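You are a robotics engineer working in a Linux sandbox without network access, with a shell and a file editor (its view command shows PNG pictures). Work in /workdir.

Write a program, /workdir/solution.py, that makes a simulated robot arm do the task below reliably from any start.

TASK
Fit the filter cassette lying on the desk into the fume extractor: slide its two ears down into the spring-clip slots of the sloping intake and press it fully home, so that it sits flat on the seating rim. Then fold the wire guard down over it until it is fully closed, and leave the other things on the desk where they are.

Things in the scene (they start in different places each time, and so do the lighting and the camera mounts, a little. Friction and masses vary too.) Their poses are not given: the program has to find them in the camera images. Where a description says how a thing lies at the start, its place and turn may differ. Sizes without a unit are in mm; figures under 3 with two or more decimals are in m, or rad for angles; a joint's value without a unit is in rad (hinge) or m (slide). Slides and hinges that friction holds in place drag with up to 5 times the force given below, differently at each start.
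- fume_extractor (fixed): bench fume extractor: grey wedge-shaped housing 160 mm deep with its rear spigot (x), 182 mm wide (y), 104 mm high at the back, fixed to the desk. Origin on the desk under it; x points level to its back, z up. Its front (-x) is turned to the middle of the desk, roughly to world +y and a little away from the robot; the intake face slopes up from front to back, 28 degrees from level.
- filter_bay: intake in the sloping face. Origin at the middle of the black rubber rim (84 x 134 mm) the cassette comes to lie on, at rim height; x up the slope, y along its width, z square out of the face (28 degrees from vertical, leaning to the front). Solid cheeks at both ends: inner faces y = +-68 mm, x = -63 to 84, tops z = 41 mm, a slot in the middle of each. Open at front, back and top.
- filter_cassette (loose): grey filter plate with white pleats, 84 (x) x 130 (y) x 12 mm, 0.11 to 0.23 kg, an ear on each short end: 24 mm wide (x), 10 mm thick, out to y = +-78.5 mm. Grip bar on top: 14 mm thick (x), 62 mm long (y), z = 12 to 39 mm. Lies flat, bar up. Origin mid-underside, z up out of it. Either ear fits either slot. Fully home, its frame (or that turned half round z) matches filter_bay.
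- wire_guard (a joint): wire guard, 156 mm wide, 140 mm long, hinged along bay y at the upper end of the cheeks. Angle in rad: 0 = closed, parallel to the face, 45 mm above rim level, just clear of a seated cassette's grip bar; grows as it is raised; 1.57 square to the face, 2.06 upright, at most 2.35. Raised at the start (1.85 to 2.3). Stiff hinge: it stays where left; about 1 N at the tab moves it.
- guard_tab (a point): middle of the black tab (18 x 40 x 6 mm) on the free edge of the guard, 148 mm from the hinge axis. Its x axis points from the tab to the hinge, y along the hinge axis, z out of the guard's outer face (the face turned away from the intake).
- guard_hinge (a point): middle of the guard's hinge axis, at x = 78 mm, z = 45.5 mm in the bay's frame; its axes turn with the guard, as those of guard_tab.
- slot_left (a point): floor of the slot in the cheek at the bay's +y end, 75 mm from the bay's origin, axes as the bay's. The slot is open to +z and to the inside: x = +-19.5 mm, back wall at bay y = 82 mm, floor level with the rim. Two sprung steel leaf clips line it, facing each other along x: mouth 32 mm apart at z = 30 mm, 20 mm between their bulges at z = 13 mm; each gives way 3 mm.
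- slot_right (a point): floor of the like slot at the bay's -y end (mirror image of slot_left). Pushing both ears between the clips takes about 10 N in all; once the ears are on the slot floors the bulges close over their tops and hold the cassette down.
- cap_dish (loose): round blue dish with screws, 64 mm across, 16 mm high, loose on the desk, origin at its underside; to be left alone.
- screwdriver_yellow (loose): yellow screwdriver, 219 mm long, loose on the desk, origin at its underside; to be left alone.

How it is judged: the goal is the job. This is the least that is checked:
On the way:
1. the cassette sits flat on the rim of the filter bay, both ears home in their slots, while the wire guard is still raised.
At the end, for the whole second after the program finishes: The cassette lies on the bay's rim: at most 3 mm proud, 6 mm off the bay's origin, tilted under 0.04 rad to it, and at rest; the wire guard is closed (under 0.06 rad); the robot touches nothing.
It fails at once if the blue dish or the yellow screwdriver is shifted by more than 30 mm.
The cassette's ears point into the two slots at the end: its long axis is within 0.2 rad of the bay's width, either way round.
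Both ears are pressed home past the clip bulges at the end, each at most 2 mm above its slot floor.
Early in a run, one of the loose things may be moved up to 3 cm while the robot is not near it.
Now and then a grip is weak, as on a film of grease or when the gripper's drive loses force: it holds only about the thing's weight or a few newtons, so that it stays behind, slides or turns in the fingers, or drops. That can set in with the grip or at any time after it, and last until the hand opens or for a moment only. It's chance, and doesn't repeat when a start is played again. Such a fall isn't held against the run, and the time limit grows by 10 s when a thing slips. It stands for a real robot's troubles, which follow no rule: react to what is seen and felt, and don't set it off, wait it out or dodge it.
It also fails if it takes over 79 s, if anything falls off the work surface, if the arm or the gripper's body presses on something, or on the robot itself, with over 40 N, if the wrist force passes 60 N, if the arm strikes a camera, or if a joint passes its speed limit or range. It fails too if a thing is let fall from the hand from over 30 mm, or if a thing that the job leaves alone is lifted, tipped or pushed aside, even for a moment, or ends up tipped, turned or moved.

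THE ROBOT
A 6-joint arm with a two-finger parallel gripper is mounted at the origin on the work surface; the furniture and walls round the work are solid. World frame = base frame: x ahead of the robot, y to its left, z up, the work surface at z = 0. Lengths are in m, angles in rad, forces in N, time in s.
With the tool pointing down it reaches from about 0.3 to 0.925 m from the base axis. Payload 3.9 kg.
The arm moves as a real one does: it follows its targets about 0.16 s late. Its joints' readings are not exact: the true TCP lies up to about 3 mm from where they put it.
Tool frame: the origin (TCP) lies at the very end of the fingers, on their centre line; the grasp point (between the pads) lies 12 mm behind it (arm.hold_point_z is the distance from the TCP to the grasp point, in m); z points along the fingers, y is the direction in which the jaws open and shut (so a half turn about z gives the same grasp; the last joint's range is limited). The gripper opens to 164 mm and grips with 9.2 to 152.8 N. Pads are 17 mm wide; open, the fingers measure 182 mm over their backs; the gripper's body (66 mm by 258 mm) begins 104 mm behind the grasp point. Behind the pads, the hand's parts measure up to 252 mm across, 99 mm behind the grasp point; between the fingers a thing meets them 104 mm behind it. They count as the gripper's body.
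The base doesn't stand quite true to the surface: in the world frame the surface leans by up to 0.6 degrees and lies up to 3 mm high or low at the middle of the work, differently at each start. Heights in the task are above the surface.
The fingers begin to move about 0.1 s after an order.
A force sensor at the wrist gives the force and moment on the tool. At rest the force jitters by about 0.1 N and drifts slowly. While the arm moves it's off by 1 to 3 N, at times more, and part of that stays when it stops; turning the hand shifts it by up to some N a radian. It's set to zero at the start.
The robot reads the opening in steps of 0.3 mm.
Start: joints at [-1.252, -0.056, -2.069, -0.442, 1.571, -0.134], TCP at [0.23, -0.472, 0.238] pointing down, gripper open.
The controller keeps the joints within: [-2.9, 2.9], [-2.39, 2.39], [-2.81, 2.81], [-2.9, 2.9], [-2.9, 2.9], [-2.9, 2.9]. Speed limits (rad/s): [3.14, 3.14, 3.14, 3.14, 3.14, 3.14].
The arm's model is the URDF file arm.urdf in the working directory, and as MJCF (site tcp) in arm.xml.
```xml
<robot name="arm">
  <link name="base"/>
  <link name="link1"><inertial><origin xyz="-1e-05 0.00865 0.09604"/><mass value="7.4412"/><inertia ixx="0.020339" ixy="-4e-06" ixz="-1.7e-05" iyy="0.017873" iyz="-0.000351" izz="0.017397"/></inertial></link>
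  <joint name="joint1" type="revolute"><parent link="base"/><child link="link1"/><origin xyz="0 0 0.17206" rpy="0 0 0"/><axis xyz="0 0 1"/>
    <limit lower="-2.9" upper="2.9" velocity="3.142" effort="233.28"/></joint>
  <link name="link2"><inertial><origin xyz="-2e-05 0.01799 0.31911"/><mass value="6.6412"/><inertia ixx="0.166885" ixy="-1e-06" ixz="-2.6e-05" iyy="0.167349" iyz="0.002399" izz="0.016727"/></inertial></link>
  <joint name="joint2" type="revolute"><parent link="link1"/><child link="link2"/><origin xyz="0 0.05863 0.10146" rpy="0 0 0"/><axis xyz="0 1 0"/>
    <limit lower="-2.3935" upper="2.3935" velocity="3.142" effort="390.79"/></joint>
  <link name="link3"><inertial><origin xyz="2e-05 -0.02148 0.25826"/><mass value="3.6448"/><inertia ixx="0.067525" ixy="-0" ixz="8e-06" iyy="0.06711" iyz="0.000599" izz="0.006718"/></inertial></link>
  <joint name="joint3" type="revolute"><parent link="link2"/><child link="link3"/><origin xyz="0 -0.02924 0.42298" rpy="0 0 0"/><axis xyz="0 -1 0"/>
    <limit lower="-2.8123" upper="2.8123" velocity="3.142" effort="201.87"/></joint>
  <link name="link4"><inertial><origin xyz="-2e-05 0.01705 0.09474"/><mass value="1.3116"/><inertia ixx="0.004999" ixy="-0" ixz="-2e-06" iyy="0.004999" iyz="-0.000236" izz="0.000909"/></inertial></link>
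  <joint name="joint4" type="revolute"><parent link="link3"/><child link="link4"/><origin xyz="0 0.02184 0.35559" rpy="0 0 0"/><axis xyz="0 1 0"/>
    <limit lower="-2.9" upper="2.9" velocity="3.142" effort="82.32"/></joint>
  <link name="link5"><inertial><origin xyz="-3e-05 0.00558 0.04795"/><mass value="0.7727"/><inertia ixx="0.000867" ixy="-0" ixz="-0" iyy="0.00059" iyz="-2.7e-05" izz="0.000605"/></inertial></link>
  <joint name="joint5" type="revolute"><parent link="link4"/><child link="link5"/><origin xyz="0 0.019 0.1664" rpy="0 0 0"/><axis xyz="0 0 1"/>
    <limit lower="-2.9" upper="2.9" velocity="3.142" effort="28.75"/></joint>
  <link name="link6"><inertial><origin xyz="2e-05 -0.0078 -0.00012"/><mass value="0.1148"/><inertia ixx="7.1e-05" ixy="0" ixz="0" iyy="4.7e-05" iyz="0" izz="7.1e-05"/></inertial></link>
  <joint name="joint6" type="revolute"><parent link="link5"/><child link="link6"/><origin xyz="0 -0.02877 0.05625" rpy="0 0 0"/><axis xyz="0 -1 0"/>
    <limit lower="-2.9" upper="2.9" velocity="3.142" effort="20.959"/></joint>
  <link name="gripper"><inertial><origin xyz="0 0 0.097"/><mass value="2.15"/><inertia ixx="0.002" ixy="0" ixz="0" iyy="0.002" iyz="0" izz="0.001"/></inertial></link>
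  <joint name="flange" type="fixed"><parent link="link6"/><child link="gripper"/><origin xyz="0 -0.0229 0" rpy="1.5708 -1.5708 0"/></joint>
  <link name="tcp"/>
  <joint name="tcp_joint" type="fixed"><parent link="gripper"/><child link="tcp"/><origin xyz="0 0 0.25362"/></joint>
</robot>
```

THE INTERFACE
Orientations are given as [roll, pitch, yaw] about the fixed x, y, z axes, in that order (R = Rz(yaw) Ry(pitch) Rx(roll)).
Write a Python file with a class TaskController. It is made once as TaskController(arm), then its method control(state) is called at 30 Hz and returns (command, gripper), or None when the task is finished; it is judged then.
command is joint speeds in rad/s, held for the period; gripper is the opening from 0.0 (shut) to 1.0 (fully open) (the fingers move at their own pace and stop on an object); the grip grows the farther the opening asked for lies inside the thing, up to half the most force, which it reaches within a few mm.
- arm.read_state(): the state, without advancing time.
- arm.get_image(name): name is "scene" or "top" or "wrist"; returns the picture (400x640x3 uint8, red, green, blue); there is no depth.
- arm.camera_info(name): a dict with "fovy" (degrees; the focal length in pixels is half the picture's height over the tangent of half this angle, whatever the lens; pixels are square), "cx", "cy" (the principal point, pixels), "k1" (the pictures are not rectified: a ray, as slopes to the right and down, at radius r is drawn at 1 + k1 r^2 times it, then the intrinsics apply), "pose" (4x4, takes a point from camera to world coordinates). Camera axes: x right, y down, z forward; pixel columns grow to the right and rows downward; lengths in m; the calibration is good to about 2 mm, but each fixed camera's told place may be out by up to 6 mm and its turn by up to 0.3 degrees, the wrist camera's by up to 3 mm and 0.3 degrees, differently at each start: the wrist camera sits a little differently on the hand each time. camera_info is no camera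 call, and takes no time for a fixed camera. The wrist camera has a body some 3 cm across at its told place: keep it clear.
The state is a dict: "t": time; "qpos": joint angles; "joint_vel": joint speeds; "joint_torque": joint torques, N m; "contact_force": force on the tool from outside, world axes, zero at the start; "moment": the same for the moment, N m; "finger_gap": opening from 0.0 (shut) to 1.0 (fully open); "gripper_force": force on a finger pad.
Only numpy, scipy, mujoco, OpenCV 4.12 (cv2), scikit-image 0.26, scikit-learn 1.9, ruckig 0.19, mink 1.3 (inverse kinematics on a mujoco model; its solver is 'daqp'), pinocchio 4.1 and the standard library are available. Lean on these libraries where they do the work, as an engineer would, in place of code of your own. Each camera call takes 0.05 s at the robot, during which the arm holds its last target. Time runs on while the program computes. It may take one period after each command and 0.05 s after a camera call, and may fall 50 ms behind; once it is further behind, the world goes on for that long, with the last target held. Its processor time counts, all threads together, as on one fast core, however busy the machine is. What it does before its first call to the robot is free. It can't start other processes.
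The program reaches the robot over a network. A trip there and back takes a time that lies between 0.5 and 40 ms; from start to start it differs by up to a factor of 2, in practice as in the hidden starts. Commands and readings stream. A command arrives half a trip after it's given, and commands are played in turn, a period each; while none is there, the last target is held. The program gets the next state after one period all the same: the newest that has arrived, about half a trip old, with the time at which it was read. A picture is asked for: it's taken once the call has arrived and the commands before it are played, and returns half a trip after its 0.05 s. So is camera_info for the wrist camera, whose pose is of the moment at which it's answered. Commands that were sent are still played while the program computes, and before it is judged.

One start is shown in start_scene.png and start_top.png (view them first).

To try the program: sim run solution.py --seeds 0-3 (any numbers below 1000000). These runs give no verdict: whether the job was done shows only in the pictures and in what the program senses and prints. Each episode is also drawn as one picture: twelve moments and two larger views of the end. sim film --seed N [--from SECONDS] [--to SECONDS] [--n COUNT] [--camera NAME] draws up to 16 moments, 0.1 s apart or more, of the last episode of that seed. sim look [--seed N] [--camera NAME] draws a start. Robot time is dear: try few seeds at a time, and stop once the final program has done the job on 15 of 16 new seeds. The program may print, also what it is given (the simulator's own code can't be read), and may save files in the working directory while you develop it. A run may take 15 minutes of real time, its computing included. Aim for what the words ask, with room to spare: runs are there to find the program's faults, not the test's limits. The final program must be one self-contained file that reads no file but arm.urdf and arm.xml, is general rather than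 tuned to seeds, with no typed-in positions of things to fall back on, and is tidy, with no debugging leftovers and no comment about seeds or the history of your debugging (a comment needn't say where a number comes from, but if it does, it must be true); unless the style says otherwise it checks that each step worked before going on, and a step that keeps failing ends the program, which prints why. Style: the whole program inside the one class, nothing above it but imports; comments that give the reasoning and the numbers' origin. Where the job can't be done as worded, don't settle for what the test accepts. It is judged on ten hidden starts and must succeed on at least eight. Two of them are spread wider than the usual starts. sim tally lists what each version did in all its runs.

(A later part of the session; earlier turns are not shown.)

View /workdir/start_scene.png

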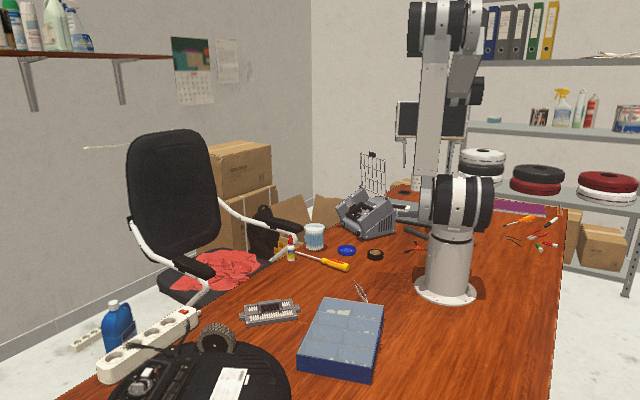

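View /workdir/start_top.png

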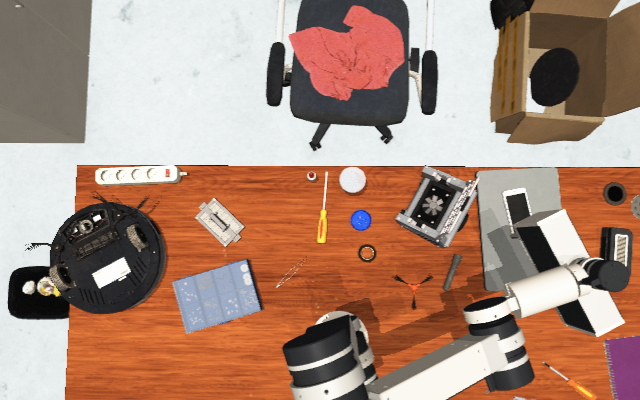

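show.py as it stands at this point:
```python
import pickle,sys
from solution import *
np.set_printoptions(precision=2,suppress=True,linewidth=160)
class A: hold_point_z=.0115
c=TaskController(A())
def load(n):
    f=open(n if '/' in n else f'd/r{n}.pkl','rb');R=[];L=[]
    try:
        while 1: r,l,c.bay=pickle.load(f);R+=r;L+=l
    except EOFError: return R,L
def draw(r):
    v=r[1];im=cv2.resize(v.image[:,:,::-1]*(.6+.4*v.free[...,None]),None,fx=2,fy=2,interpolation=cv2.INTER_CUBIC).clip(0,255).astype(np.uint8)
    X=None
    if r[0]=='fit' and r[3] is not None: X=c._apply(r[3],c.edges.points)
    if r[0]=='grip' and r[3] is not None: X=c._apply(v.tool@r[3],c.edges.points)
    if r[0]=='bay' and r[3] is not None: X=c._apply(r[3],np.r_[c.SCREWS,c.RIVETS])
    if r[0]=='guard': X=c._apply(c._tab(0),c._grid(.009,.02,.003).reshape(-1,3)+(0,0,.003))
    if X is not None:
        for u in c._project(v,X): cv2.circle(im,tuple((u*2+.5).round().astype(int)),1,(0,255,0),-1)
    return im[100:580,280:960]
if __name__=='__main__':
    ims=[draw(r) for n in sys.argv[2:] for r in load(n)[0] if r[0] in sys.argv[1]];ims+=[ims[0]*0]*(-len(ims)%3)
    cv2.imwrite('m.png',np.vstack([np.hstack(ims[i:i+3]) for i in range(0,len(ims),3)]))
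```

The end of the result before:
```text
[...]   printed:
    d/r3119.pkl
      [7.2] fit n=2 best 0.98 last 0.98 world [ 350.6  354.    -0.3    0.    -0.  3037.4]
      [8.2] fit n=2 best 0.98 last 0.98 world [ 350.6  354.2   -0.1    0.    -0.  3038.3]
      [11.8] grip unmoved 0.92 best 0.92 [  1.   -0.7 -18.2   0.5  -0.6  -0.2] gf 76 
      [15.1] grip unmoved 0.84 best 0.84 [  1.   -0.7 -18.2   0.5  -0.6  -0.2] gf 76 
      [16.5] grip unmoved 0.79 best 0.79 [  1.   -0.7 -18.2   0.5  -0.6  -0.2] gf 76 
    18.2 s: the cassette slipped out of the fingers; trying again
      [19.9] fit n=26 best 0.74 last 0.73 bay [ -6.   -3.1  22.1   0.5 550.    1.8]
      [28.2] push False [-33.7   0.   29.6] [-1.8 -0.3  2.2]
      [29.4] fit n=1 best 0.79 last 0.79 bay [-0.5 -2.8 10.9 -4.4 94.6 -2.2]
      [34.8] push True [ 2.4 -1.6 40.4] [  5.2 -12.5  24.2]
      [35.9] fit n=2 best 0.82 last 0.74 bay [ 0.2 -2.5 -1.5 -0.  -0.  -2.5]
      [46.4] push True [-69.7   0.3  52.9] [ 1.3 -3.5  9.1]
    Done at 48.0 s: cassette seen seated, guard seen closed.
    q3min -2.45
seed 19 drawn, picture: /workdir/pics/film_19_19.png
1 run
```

```bash
cd /workdir; sed -n 95,335p solution.py; python3 -m pyflakes solution.py 2>&1|head; sim run solution.py --seeds 100-107
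```

```text

    # ------------------------------------------------------------------ the job

    def _job(self):
        camera = self.arm.camera_info("wrist")["pose"]
        self.tool_in_camera = np.linalg.inv(camera) @ self._tool()
        top = self._view("top")
        self.bay = self._spot_bay(top)
        guess = self._spot_cassette(top)
        if guess is None:
            raise self.Failed("the top camera does not show the cassette")
        yield from self._survey_bay()
        yield from self._fit_cassette(guess)
        yield from self._close_guard()
        print(f"Done at {self.state['t']:.1f} s: cassette seen seated, guard seen closed.")

    def _survey_bay(self):
        """Passes over the raised guard and measures the bay from far, then near."""
        # 50 mm above the top of an upright guard.
        clear = self._apply(self.bay, self.HINGE)[2] + self.TAB_RADIUS + self.TAB_HALF[0] + 0.05
        start, far = self._tool(), self._over_bay(0.16)
        up, across = start.copy(), far.copy()
        up[2, 3] = across[2, 3] = max(clear, start[2, 3])
        # The hand turns by nearly half a turn in all. Beginning it on the way
        # up picks the direction that stays inside the last joint's range.
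        yield from self._move(up @ self._pose(turn=(0, 0, -0.6)))
        yield from self._move(across)
        for height, shifts in ((0.16, (0, 0.02, -0.02)), (0.09, (0, 0.01, -0.01))):
            for shift in shifts:
                yield from self._move(self._over_bay(height) @ self._pose((shift, shift, 0)))
                bay = self._measure_bay((yield from self._look()))
                if bay is not None:
                    self.bay = bay
                    break
            else:
                raise self.Failed("the wrist camera cannot make out the bay's screws")

    def _fit_cassette(self, guess):
        """Looks where the cassette is and does what is left to do, until it is seated."""
        pressed = False
        for _ in range(8):
            cassette = yield from self._find_cassette(guess)
            if pressed and self._is_seated(cassette):
                return
            if self._is_in_slots(cassette):
                if abs(self._in_bay(cassette)[0, 2]) > 0.15:
                    yield from self._level(cassette)
                else:
                    pressed = yield from self._press_on_bar(cassette)
                guess = cassette
                continue
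            pressed = False
            if self._is_too_near(cassette):
                guess = yield from self._slide_outwards(cassette)
                continue
            try:
                held = yield from self._grasp(cassette)
                yield from self._lift(held)
                yield from self._insert(held)
            except self.Failed as why:
                if self.holding:
                    raise        # opening the hand now would let the cassette fall
                print(f"{self.state['t']:.1f} s: {why}; trying again")
            guess = self._tool() @ np.linalg.inv(self._grip_pose())
            yield from self._release()
        raise self.Failed("the cassette is still not seated after repeated tries")

    def _find_cassette(self, guess):
        """The cassette's pose by the wrist camera; the top camera helps if it is lost."""
        self.gap = self.FULL_GAP     # takes the fingers out of the picture
        for attempt in range(3):
            if attempt == 2:
                guess = self._spot_cassette((yield from self._look_from_top()))
                if guess is None:
                    break
            # The second look is from farther off, for a wider view and other shadows.
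            farther = 0.06 if attempt == 1 else 0.0
            if self._is_at_bay(guess):
                yield from self._travel(self._over_bay(0.10 + farther))
            else:
                flat = self._pose((*guess[:2, 3], 0), (0, 0, self._yaw(guess)))
                yield from self._travel(self._over_cassette(flat, 0.14 + farther))
            cassette = self._search_cassette((yield from self._look()), guess)
            if cassette is not None and not self._is_at_bay(cassette):
                # Once more from close by, with the hand turned as it will grip.
                yield from self._move(self._over_cassette(cassette, 0.10))
                cassette = self._track_cassette((yield from self._look()), cassette)
            if cassette is not None:
                return cassette
        raise self.Failed("the cassette cannot be found lying bar up")

    def _slide_outwards(self, cassette):
        """Pushes the cassette by its bar 30 mm away from the base; returns where it should be."""
        out = np.r_[cassette[:2, 3], 0] / np.hypot(*cassette[:2, 3])
        # How far from the middle the fingertips (10 mm in radius) meet the 14 x 62 mm bar.
        contact = np.min(np.array([0.017, 0.041]) / (np.abs(out @ cassette[:3, :2]) + 1e-9))
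        # Leaning 0.3 rad outwards, the hand reaches the desk inside 0.3 m from the base.
        tool = self._pose(turn=0.3 * np.cross((0, 0, 1), out)) @ self._tool()
        tool[:3, 3] = self._apply(cassette, (0, 0, 0.022)) - (contact + 0.018) * out
        yield from self._fingers(0.0)
        yield from self._move(self._pose((0, 0, 0.035)) @ tool)
        if (yield from self._move(tool, speed=0.08, force_limit=12.0)):
            yield from self._move(self._pose(0.045 * out) @ tool, speed=0.06, force_limit=10.0)
        yield from self._move(self._pose((0, 0, 0.05) - 0.005 * out) @ self._tool(), speed=0.2)
        return self._pose(0.03 * out) @ cassette

    def _grasp(self, cassette):
        """Grips the bar; returns the cassette's pose in the tool's frame."""
        cassette = self._handier_way_round(cassette)
        grip = cassette @ self._grip_pose()
        if self._is_at_bay(cassette):
            # Here the hand must not follow a tipped cassette, or it would meet the guard.
            tip = np.arcsin(self._in_bay(cassette)[0, 2])
            grip = cassette @ self._about_pads(0, -tip) @ self._grip_pose()
        self.gap = self.OPEN_GAP
        yield from self._move(grip @ self._pose((0, 0, -0.045)))
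        yield from self._fingers(self.OPEN_GAP)
        # 12 N is well clear of the 3 N that the sensor errs by in motion.
        if not (yield from self._move(grip, speed=0.08, force_limit=12.0)):
            raise self.Failed("the fingers met something on the way to the grip bar")
        yield from self._wait(0.15)
        yield from self._fingers(self.GRIP_GAP)
        if not self._bar_in_fingers():
            raise self.Failed("the fingers missed the grip bar")
        if self.state["gripper_force"] < 20.0:       # a sound grip gives 76 N
            raise self.Failed("the grip has no force")
        self.holding = True
        # The pads have centred the bar, but where that is as the camera sees it is what counts.
        view = yield from self._look()
        _, cassette = self._fit_edges(view, cassette, self.ON_SUPPORT)
        return np.linalg.inv(view.tool) @ cassette

    def _check_grip(self, held):
        """The cassette's pose in the hand, measured anew if it has slid or turned; None if unseen.

        Half of it is hidden, which makes a new fit rough: the old pose stands
        unless another explains the picture clearly better.
        """
        view = yield from self._look()
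        expected = view.tool @ held
        unmoved, _ = self._fit_edges(view, expected, self.FIXED)
        if unmoved > 0.75:
            return held
        slips = [self._about_pads(z, tip) for z in (0, -0.008, -0.016) for tip in (0, -0.15, 0.15, 0.3, 0.45)]
        score, cassette = max((self._fit_edges(view, expected @ slip, self.IN_PADS) for slip in slips),
                              key=lambda fit: fit[0])
        if max(score, unmoved) < 0.5:
            return None
        return np.linalg.inv(view.tool) @ cassette if score > unmoved + 0.2 else held

    def _lift(self, held):
        """Lifts the cassette clear. A short first lift shows a failing grip while a fall is harmless."""
        start = self._tool()
        at_bay = self._is_at_bay(start)
        up = self.bay[:3, 2] if at_bay else np.array([0.0, 0.0, 1.0])
        yield from self._move(self._pose(0.02 * up) @ start, speed=0.1)
        now = yield from self._check_grip(held)
        slid = 0.0 if now is None else np.linalg.norm(now[:3, 3] - held[:3, 3])
        if now is None or slid > 0.004:
            yield from self._move(self._pose(min(slid, 0.02) * up) @ start, speed=0.025, force_limit=6.0)
            self.holding = False
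            raise self.Failed("the cassette shifted in the fingers as it was lifted")
        rise = 0.05 if at_bay else max(0.02, self.CARRY_HEIGHT + self.TIP_HEIGHT - start[2, 3])
        yield from self._move(self._pose(rise * up) @ start, speed=0.3)

    def _insert(self, held):
        """Carries the cassette to the bay and slides it down the slots until it stops."""
        # 100 mm out along the bay's axis is in front of and above the cheeks.
        yield from self._move(self._tool_to_place(held, 0.10), speed=0.45)
        # The grip is checked there and again just above the slots.
        for _ in range(2):
            now = yield from self._check_grip(held)
            held = held if now is None else now
            yield from self._move(self._tool_to_place(held, self.ENTRY_HEIGHT), speed=0.1, force_limit=10.0)
        # The spare travel allows for the bar sliding in the pads.
        if not (yield from self._push(-self.bay[:3, 2], self.PRESS_FORCE, self.ENTRY_HEIGHT, 0.025)):
            self.holding = False
            raise self.Failed("the cassette met no firm stop in the bay")

    def _poke(self, point, way, depth, spare):
        """Presses with the shut fingertips on a point that should give by `depth` along `way`.

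        All in the bay's frame. Returns whether they met a firm stop, and their last height.
        """
        self.gap = 0.0
        yield from self._move(self.bay @ self._pose(point - 0.04 * way) @ self._lean() @ self.DOWN)
        yield from self._fingers(0.0)
        way, short = self.bay[:3, :3] @ way, 0.009       # three times the camera's error
        yield from self._move(self._pose((0.04 - short) * way) @ self._tool(), speed=0.1, force_limit=10.0)
        firm = yield from self._push(way, self.PRESS_FORCE, short + depth, spare)
        height = self._in_bay(self._tool(self.state["qpos"]))[2, 3]
        yield from self._move(self._pose(0.04 * self.bay[:3, 2]) @ self._tool(), speed=0.2)
        return firm, height

    def _level(self, cassette):
        """Pushes down the raised long side of a cassette that has tipped about its ears."""
        sides = self._apply(self._in_bay(cassette), [[-0.042, 0, 0.012], [0.042, 0, 0.012]])
        x, _, z = sides[sides[:, 2].argmax()]
        # Level on the clips, which narrow to the ears' width 19 mm up, its top is at 31 mm.
        yield from self._poke(np.array([np.sign(x) * 0.033, 0, z]), np.array([0, 0, -1.0]),
                              max(z - 0.029, 0.005), 0.0)

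    def _press_on_bar(self, cassette):
        """Presses on the bar; True if it stops firmly at its home height.

        In the stiff grip one ear may land before the other. Pressed in its
        middle and not gripped, the cassette is free to lie down flat on the rim.
        """
        bar_top = self._apply(self._in_bay(cassette), (0, 0, self.BAR_TOP))
        bar_top[2] = max(bar_top[2], self.BAR_TOP)       # it cannot be lower than home
        # Aimed 24 mm below the bar's final place, so the tips follow it as it rights itself.
        way = (0, 0, self.BAR_TOP - 0.024) - bar_top
        way /= np.linalg.norm(way)
        firm, height = yield from self._poke(bar_top, way, bar_top[2] - self.BAR_TOP, 0.012)
        # The camera's mount may put the bay 3 mm out; one caught ear lifts the bar 6.5 mm.
        return firm and height < self.BAR_TOP + 0.005 + self.PAD_HALF * self._lean()[0, 2]

    def _release(self):
        self.holding = False
        yield from self._fingers(self.OPEN_GAP)
        yield from self._move(self._tool() @ self._pose((0, 0, -0.06)), speed=0.2)

    def _close_guard(self):
        """Pushes the tab's outer face round the hinge with the shut fingers."""
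        # Starting behind the guard's limit of 2.35 rad meets it wherever it stands.
        # The last 0.04 rad (6 mm) are done by feel.
        start, end = 2.45, 0.04
        for _ in range(2):
            above = self._pose((0, 0, 0.06)) @ self._tool_on_tab(start)
            up = above.copy()
            up[:2, 3] = self._tool()[:2, 3]
            self.gap = 0.0
            yield from self._move(up)
            yield from self._move(above)
            yield from self._fingers(0.0)
            if not (yield from self._move(self._tool_on_tab(start), speed=0.15, force_limit=12.0)):
                raise self.Failed("there is no room for the fingers behind the guard")
            arc = [self._tool_on_tab(angle) for angle in np.linspace(start, end, 60)]
            at_stop = False
            if (yield from self._follow(arc, 4.0, force_limit=20.0)):
                at_stop = yield from self._push(-self.bay[:3, 2], self.GUARD_STOP_FORCE,
seed 100: ran (50.06 s, 0.86 s of it while the program computed)
  peaks (forces smoothed over 0.04 s; joint_speed as a share of its limit): {'wrist_N': 27.44, 'joint_speed': 0.47}
  printed:
    Done at 48.6 s: cassette seen seated, guard seen closed.
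seed 101: ran (48.29 s, 1.13 s of it while the program computed)
  peaks (forces smoothed over 0.04 s; joint_speed as a share of its limit): {'wrist_N': 26.1, 'joint_speed': 0.51}
  printed:
    Done at 46.9 s: cassette seen seated, guard seen closed.
seed 102: ran (46.93 s, 1.14 s of it while the program computed)
  peaks (forces smoothed over 0.04 s; joint_speed as a share of its limit): {'wrist_N': 45.68, 'joint_speed': 0.44}
  printed:
    Done at 45.5 s: cassette seen seated, guard seen closed.
seed 103: ran (46.08 s, 0.88 s of it while the program computed)
  peaks (forces smoothed over 0.04 s; joint_speed as a share of its limit): {'wrist_N': 26.25, 'joint_speed': 0.53}
  printed:
    Done at 44.7 s: cassette seen seated, guard seen closed.
seed 104: ran (48.08 s, 0.87 s of it while the program computed)
  peaks (forces smoothed over 0.04 s; joint_speed as a share of its limit): {'wrist_N': 23.96, 'joint_speed': 0.47}
  printed:
    Done at 46.6 s: cassette seen seated, guard seen closed.
seed 105: ran (67.56 s, 5.22 s of it while the program computed)
  peaks (forces smoothed over 0.04 s; joint_speed as a share of its limit): {'wrist_N': 27.63, 'joint_speed': 0.58}
  printed:
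    11.9 s: the cassette shifted in the fingers as it was lifted; trying again
    Done at 66.2 s: cassette seen seated, guard seen closed.
seed 106: ran (49.51 s, 0.97 s of it while the program computed)
  peaks (forces smoothed over 0.04 s; joint_speed as a share of its limit): {'wrist_N': 26.26, 'joint_speed': 0.48}
  printed:
    Done at 48.1 s: cassette seen seated, guard seen closed.
seed 107: ran (51.0 s, 1.2 s of it while the program computed)
  peaks (forces smoothed over 0.04 s; joint_speed as a share of its limit): {'wrist_N': 28.2, 'joint_speed': 0.52}
  printed:
    11.7 s: the cassette shifted in the fingers as it was lifted; trying again
    Done at 49.6 s: cassette seen seated, guard seen closed.
seed 100 drawn, picture: /workdir/pics/film_27_100.png
seed 101 drawn, picture: /workdir/pics/film_27_101.png
seed 102 drawn, picture: /workdir/pics/film_27_102.png
seed 103 drawn, picture: /workdir/pics/film_27_103.png
seed 104 drawn, picture: /workdir/pics/film_27_104.png
seed 105 drawn, picture: /workdir/pics/film_27_105.png
seed 106 drawn, picture: /workdir/pics/film_27_106.png
seed 107 drawn, picture: /workdir/pics/film_27_107.png
8 run
```

```bash
cd /workdir; sim film --seed 105 --from 7 --to 32 --n 16 --camera wrist; sim film --seed 107 --from 10.2 --to 11.8 --n 8 --camera wrist; python3 mkdev.py; for s in 102 105 107; do sim run dev.py --seeds $s; done
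```

```text
picture: /workdir/pics/part_2_105.png
picture: /workdir/pics/part_3_107.png
seed 102: ran (46.93 s, 0.94 s of it while the program computed)
  peaks (forces smoothed over 0.04 s; joint_speed as a share of its limit): {'wrist_N': 38.5, 'joint_speed': 0.44}
  printed:
    d/r2452.pkl
      [3.7] bay (array([  1.2,  -8.8, -10.6, -52.4,   4.2, -95.1]), array([ 400.8, -257.9,   70.2]), np.float64(-2.0))
      [4.7] bay (array([-0.2,  0.3,  1.4, -8.6, -0.5, -0.1]), array([ 401.4, -257.3,   71.3]), np.float64(-2.0))
      [6.9] fit n=2 best 0.96 last 0.93 world [ 399.1  329.1   -4.6   -0.     0.  2391.3]
      [8.0] fit n=2 best 0.93 last 0.82 world [ 399.2  328.8   -5.    -0.     0.  2391.1]
      [11.7] grip unmoved 0.84 best 0.84 [  0.2   0.7 -18.4  -1.3   0.3   1.6] gf 76 
      [15.1] grip unmoved 0.73 best 0.73 [  0.2   0.7 -18.4  -1.3   0.3   1.6] gf 76 
      [16.6] grip unmoved 0.76 best 0.76 [  0.2   0.7 -18.4  -1.3   0.3   1.6] gf 76 
      [25.7] push True [-0.   0.9 16. ] [-1.4 -3.8 22. ]
      [27.4] fit n=2 best 0.84 last 0.84 bay [-0.6  2.9 -0.1 -0.   0.   1.8]
      [32.8] push True [-0.4  3.7 41.8] [-1.8 -1.7 22.3]
      [33.9] fit n=2 best 0.81 last 0.77 bay [-0.5  2.7 -0.8 -0.   0.   3. ]
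      [43.9] push True [-69.5   0.6  54.3] [-0.3 -3.4  8.6]
    Done at 45.5 s: cassette seen seated, guard seen closed.
    q3min -2.47
seed 102 drawn, picture: /workdir/pics/film_28_102.png
1 run
seed 105: ran (66.87 s, 2.29 s of it while the program computed)
  peaks (forces smoothed over 0.04 s; joint_speed as a share of its limit): {'wrist_N': 31.8, 'joint_speed': 0.58}
  printed:
    d/r3325.pkl
      [3.8] bay (array([  8.8,  -4.2,  -3.7, -21.1,   3.6, -36.4]), array([ 407.5, -200.1,   79.8]), np.float64(-1.87))
      [4.7] bay (array([ -0.1,   0.4,   0.1,  -2.9, -11.4,  -2. ]), array([ 407.8, -200.1,   79.9]), np.float64(-1.88))
      [7.0] fit n=2 best 0.98 last 0.98 world [322.7 329.6   1.7  -0.    0.  329.3]
      [7.9] fit n=2 best 0.92 last 0.90 world [322.6 329.7   1.1   0.    0.  329.4]
      [11.5] grip unmoved 0.89 best 0.89 [  0.1   3.7 -18.3   0.4  -1.    3.9] gf 76 
      [14.7] grip unmoved 0.80 best 0.80 [  0.1   3.7 -18.3   0.4  -1.    3.9] gf 76 
      [16.0] grip unmoved 0.80 best 0.80 [  0.1   3.7 -18.3   0.4  -1.    3.9] gf 76 
      [24.7] push True [ 0.  -3.5 17.7] [-1.3 -4.2 23. ]
      [26.4] fit n=2 best 0.82 last 0.75 bay [ 0.8 -0.5 -0.1  0.  -0.  -0.8]
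      [31.5] push True [ 0.9 -0.2 39.7] [-0.9 -5.7 23. ]
      [32.6] fit n=8 best 0.76 last 0.76 bay [   2.5   -0.4    4.    -0.2 -300.     1.1]
      [37.6] push False [33.2  0.2 23.7] [ 0.1 -0.2  1.3]
      [38.8] fit n=1 best 0.77 last 0.77 bay [-0.6 -0.4  2.9 84.4 -0.7 15.3]
      [43.1] push True [-0.4 -3.1 39.7] [  0.6 -12.2  24. ]
      [44.2] fit n=1 best 0.75 last 0.75 bay [-0.7 -0.6  2.5 88.7 14.8  8.7]
      [48.4] push True [-0.  -3.4 39.7] [  1.  -13.   24.3]
      [49.5] fit n=8 best 0.76 last 0.75 bay [   2.5   -0.4    4.    -0.2 -300.     1. ]
      [54.4] push False [33.2  0.2 23.7] [-0.2  0.3  0.5]
      [55.5] fit n=1 best 0.75 last 0.75 bay [-0.7 -0.4  3.1 86.3  3.  13.6]
      [59.8] push True [-0.4 -3.1 39.7] [  0.5 -13.1  24.6]
      [60.9] fit n=1 best 0.72 last 0.72 bay [-0.9 -0.6  2.9 91.6 15.   6.6]
      [65.2] push True [-0.2 -3.5 39.7] [  0.6 -12.6  24.8]
    Giving up at 65.5 s: the cassette is still not seated after repeated tries
    q3min -2.54
seed 105 drawn, picture: /workdir/pics/film_29_105.png
1 run
seed 107: ran (43.85 s, 0.95 s of it while the program computed)
  peaks (forces smoothed over 0.04 s; joint_speed as a share of its limit): {'wrist_N': 28.87, 'joint_speed': 0.52}
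  printed:
    d/r9115.pkl
      [3.8] bay (array([ -6.8,  -4.7,   0.1, -23.9,  -1.4, -33.4]), array([ 401.2, -239.4,   75.9]), np.float64(-1.75))
      [4.8] bay (array([ 0.2,  0.5,  0.3, -5.3, -1.7, -0.4]), array([ 401.7, -239.6,   76.2]), np.float64(-1.75))
      [6.4] fit n=2 best 0.91 last 0.81 world [365.  166.   -4.6  -0.    0.  829.9]
      [7.5] fit n=2 best 0.98 last 0.90 world [365.3 165.7  -5.1  -0.    0.  828.9]
      [11.2] grip unmoved 0.85 best 0.85 [  0.1   1.4 -18.2  -0.4  -0.6   3.3] gf 76 
      [13.9] grip unmoved 0.19 best 0.91 [ -4.7   1.4 -18.1  -0.4  51.4   3.3] gf 76 MOVED
      [15.4] grip unmoved 0.90 best 0.90 [ -4.7   1.4 -18.1  -0.4  51.4   3.3] gf 76 
      [23.5] push True [ 3.9 -0.6 18.9] [-1.6 -4.2 22.9]
      [25.1] fit n=2 best 0.91 last 0.91 bay [-0.6  0.2 -0.9  0.   0.  -1.2]
      [30.2] push True [-0.6  0.4 41. ] [-1.9 -4.5 23.8]
      [31.3] fit n=2 best 0.87 last 0.87 bay [-0.6  0.1 -1.2  0.   0.   0.6]
      [40.8] push True [-69.6   0.3  53.7] [-0.8 -4.   9.2]
    Done at 42.4 s: cassette seen seated, guard seen closed.
    q3min -2.71
seed 107 drawn, picture: /workdir/pics/film_30_107.png
1 run
```

```bash
cd /workdir; python3 - <<'E'
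from show import *
R,L=load('2452');ims=[draw(r) for r in R if r[0] in('bay','grip','fit')];ims=[ims[1],ims[-3],ims[-1]]
F=np.array([np.linalg.norm(l[0]['contact_force']) for l in L]);k=F.argmax()
for st,q,g,h in L[k-12:k+6:2]: print(round(st['t'],2),c._in_bay(c._tool(q))[:3,3]*1e3,c._in_bay(c._tool(st['qpos']))[:3,3]*1e3,st['contact_force']@c.bay[:3,:3],round(st['gripper_force']))
for st,q,g,h in L[::6]:
    if 21<st['t']<26:print(round(st['t'],2),c._in_bay(c._tool(st['qpos']))[:3,3]*1e3,st['contact_force']@c.bay[:3,:3],round(st['gripper_force']))
R,L=load('3325');f=[draw(r) for r in R if r[0] in('fit','bay')];ims+=[f[1],f[5],f[6]]
R,L=load('9115');ims+=[draw(r) for r in R if r[0]=='grip']
cv2.imwrite('m.png',np.vstack([np.hstack(ims[i:i+3]) for i in range(0,9,3)]))
E
```

View /workdir/m.png

View /workdir/pics/part_3_107.png

```text
25.68 [-0.51 -2.34 13.21] [-0.03  0.91 16.05] [-2.11 -4.12 20.95] 76
25.75 [-0.51 -2.34 13.21] [-0.01  0.9  16.04] [-2.1  -3.16 20.58] 76
25.82 [-0.51 -2.34 13.21] [-0.02  0.88 16.04] [-2.04 -2.89 20.48] 76
25.88 [-0.51 -2.34 13.21] [ 0.08  0.35 15.51] [ 0.37  0.25 -0.23] 0
25.95 [-0.51 -2.34 13.21] [-0.04 -0.73 14.64] [ -0.74 -17.15  23.81] 12
26.02 [-0.51 -2.34 13.21] [-0.05 -0.79 14.61] [  0.59 -16.32  27.24] 13
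26.08 [-0.51 -2.34 13.21] [-0.09 -0.89 14.56] [ -0.15 -18.4   30.43] 15
26.15 [-0.51 -2.32 14.01] [-0.08 -0.82 14.61] [ -1.76 -12.53  24.63] 12
26.22 [-0.52 -2.29 18.5 ] [-0.08 -0.84 14.61] [ -1.03 -17.04  26.89] 14
21.05 [ 0.05  0.05 33.9 ] [-0.84 -0.15  2.08] 76
21.25 [ 0.    0.08 32.3 ] [-0.83  0.22  3.72] 76
21.45 [ 0.02  0.13 30.86] [-1.09  0.26  5.98] 76
21.65 [-0.06 -0.24 29.17] [-0.94  1.17  3.49] 76
21.85 [-0.11 -0.57 27.5 ] [-0.86  0.05  1.75] 76
22.05 [-0.1  -0.44 26.07] [-0.99 -0.16  1.68] 76
22.25 [-0.08 -0.3  24.62] [-0.89 -0.02  1.61] 76
22.45 [-0.06 -0.29 23.39] [-0.83 -0.03  1.65] 76
22.65 [-0.06 -0.25 22.65] [-1.05  0.03  1.52] 76
22.85 [-0.05 -0.25 21.94] [-0.92 -0.13  1.43] 76
23.05 [-0.07 -0.26 21.22] [-1.11  0.17  1.73] 76
23.25 [-0.07 -0.27 20.51] [-0.99  0.11  1.62] 76
23.45 [-0.06 -0.29 19.76] [-0.95  0.49  1.1 ] 76
23.65 [-0.06 -0.4  18.94] [-1.22  0.55 -0.68] 76
23.85 [-0.07 -0.6  18.01] [-0.53  0.4  -3.11] 76
24.05 [-0.08 -0.67 17.15] [-0.67 -0.14 -5.17] 76
24.25 [-0.08 -0.45 16.6 ] [-0.91 -2.58 -1.66] 76
24.45 [-0.02  0.19 16.39] [-1.74 -4.34  4.45] 76
24.65 [-0.    0.63 16.21] [-2.16 -5.61  9.21] 76
24.85 [-0.    0.88 16.12] [-2.08 -7.08 13.52] 76
25.05 [-0.02  0.91 16.07] [-1.55 -8.04 17.28] 76
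25.25 [-0.03  0.87 16.05] [-2.58 -4.06 16.28] 76
25.45 [-0.01  0.89 16.05] [-2.26 -5.24 20.25] 76
25.65 [-0.03  0.89 16.03] [-1.79 -4.39 21.47] 76
25.85 [-0.03  0.86 16.02] [-1.31 -6.74 24.28] 30
```

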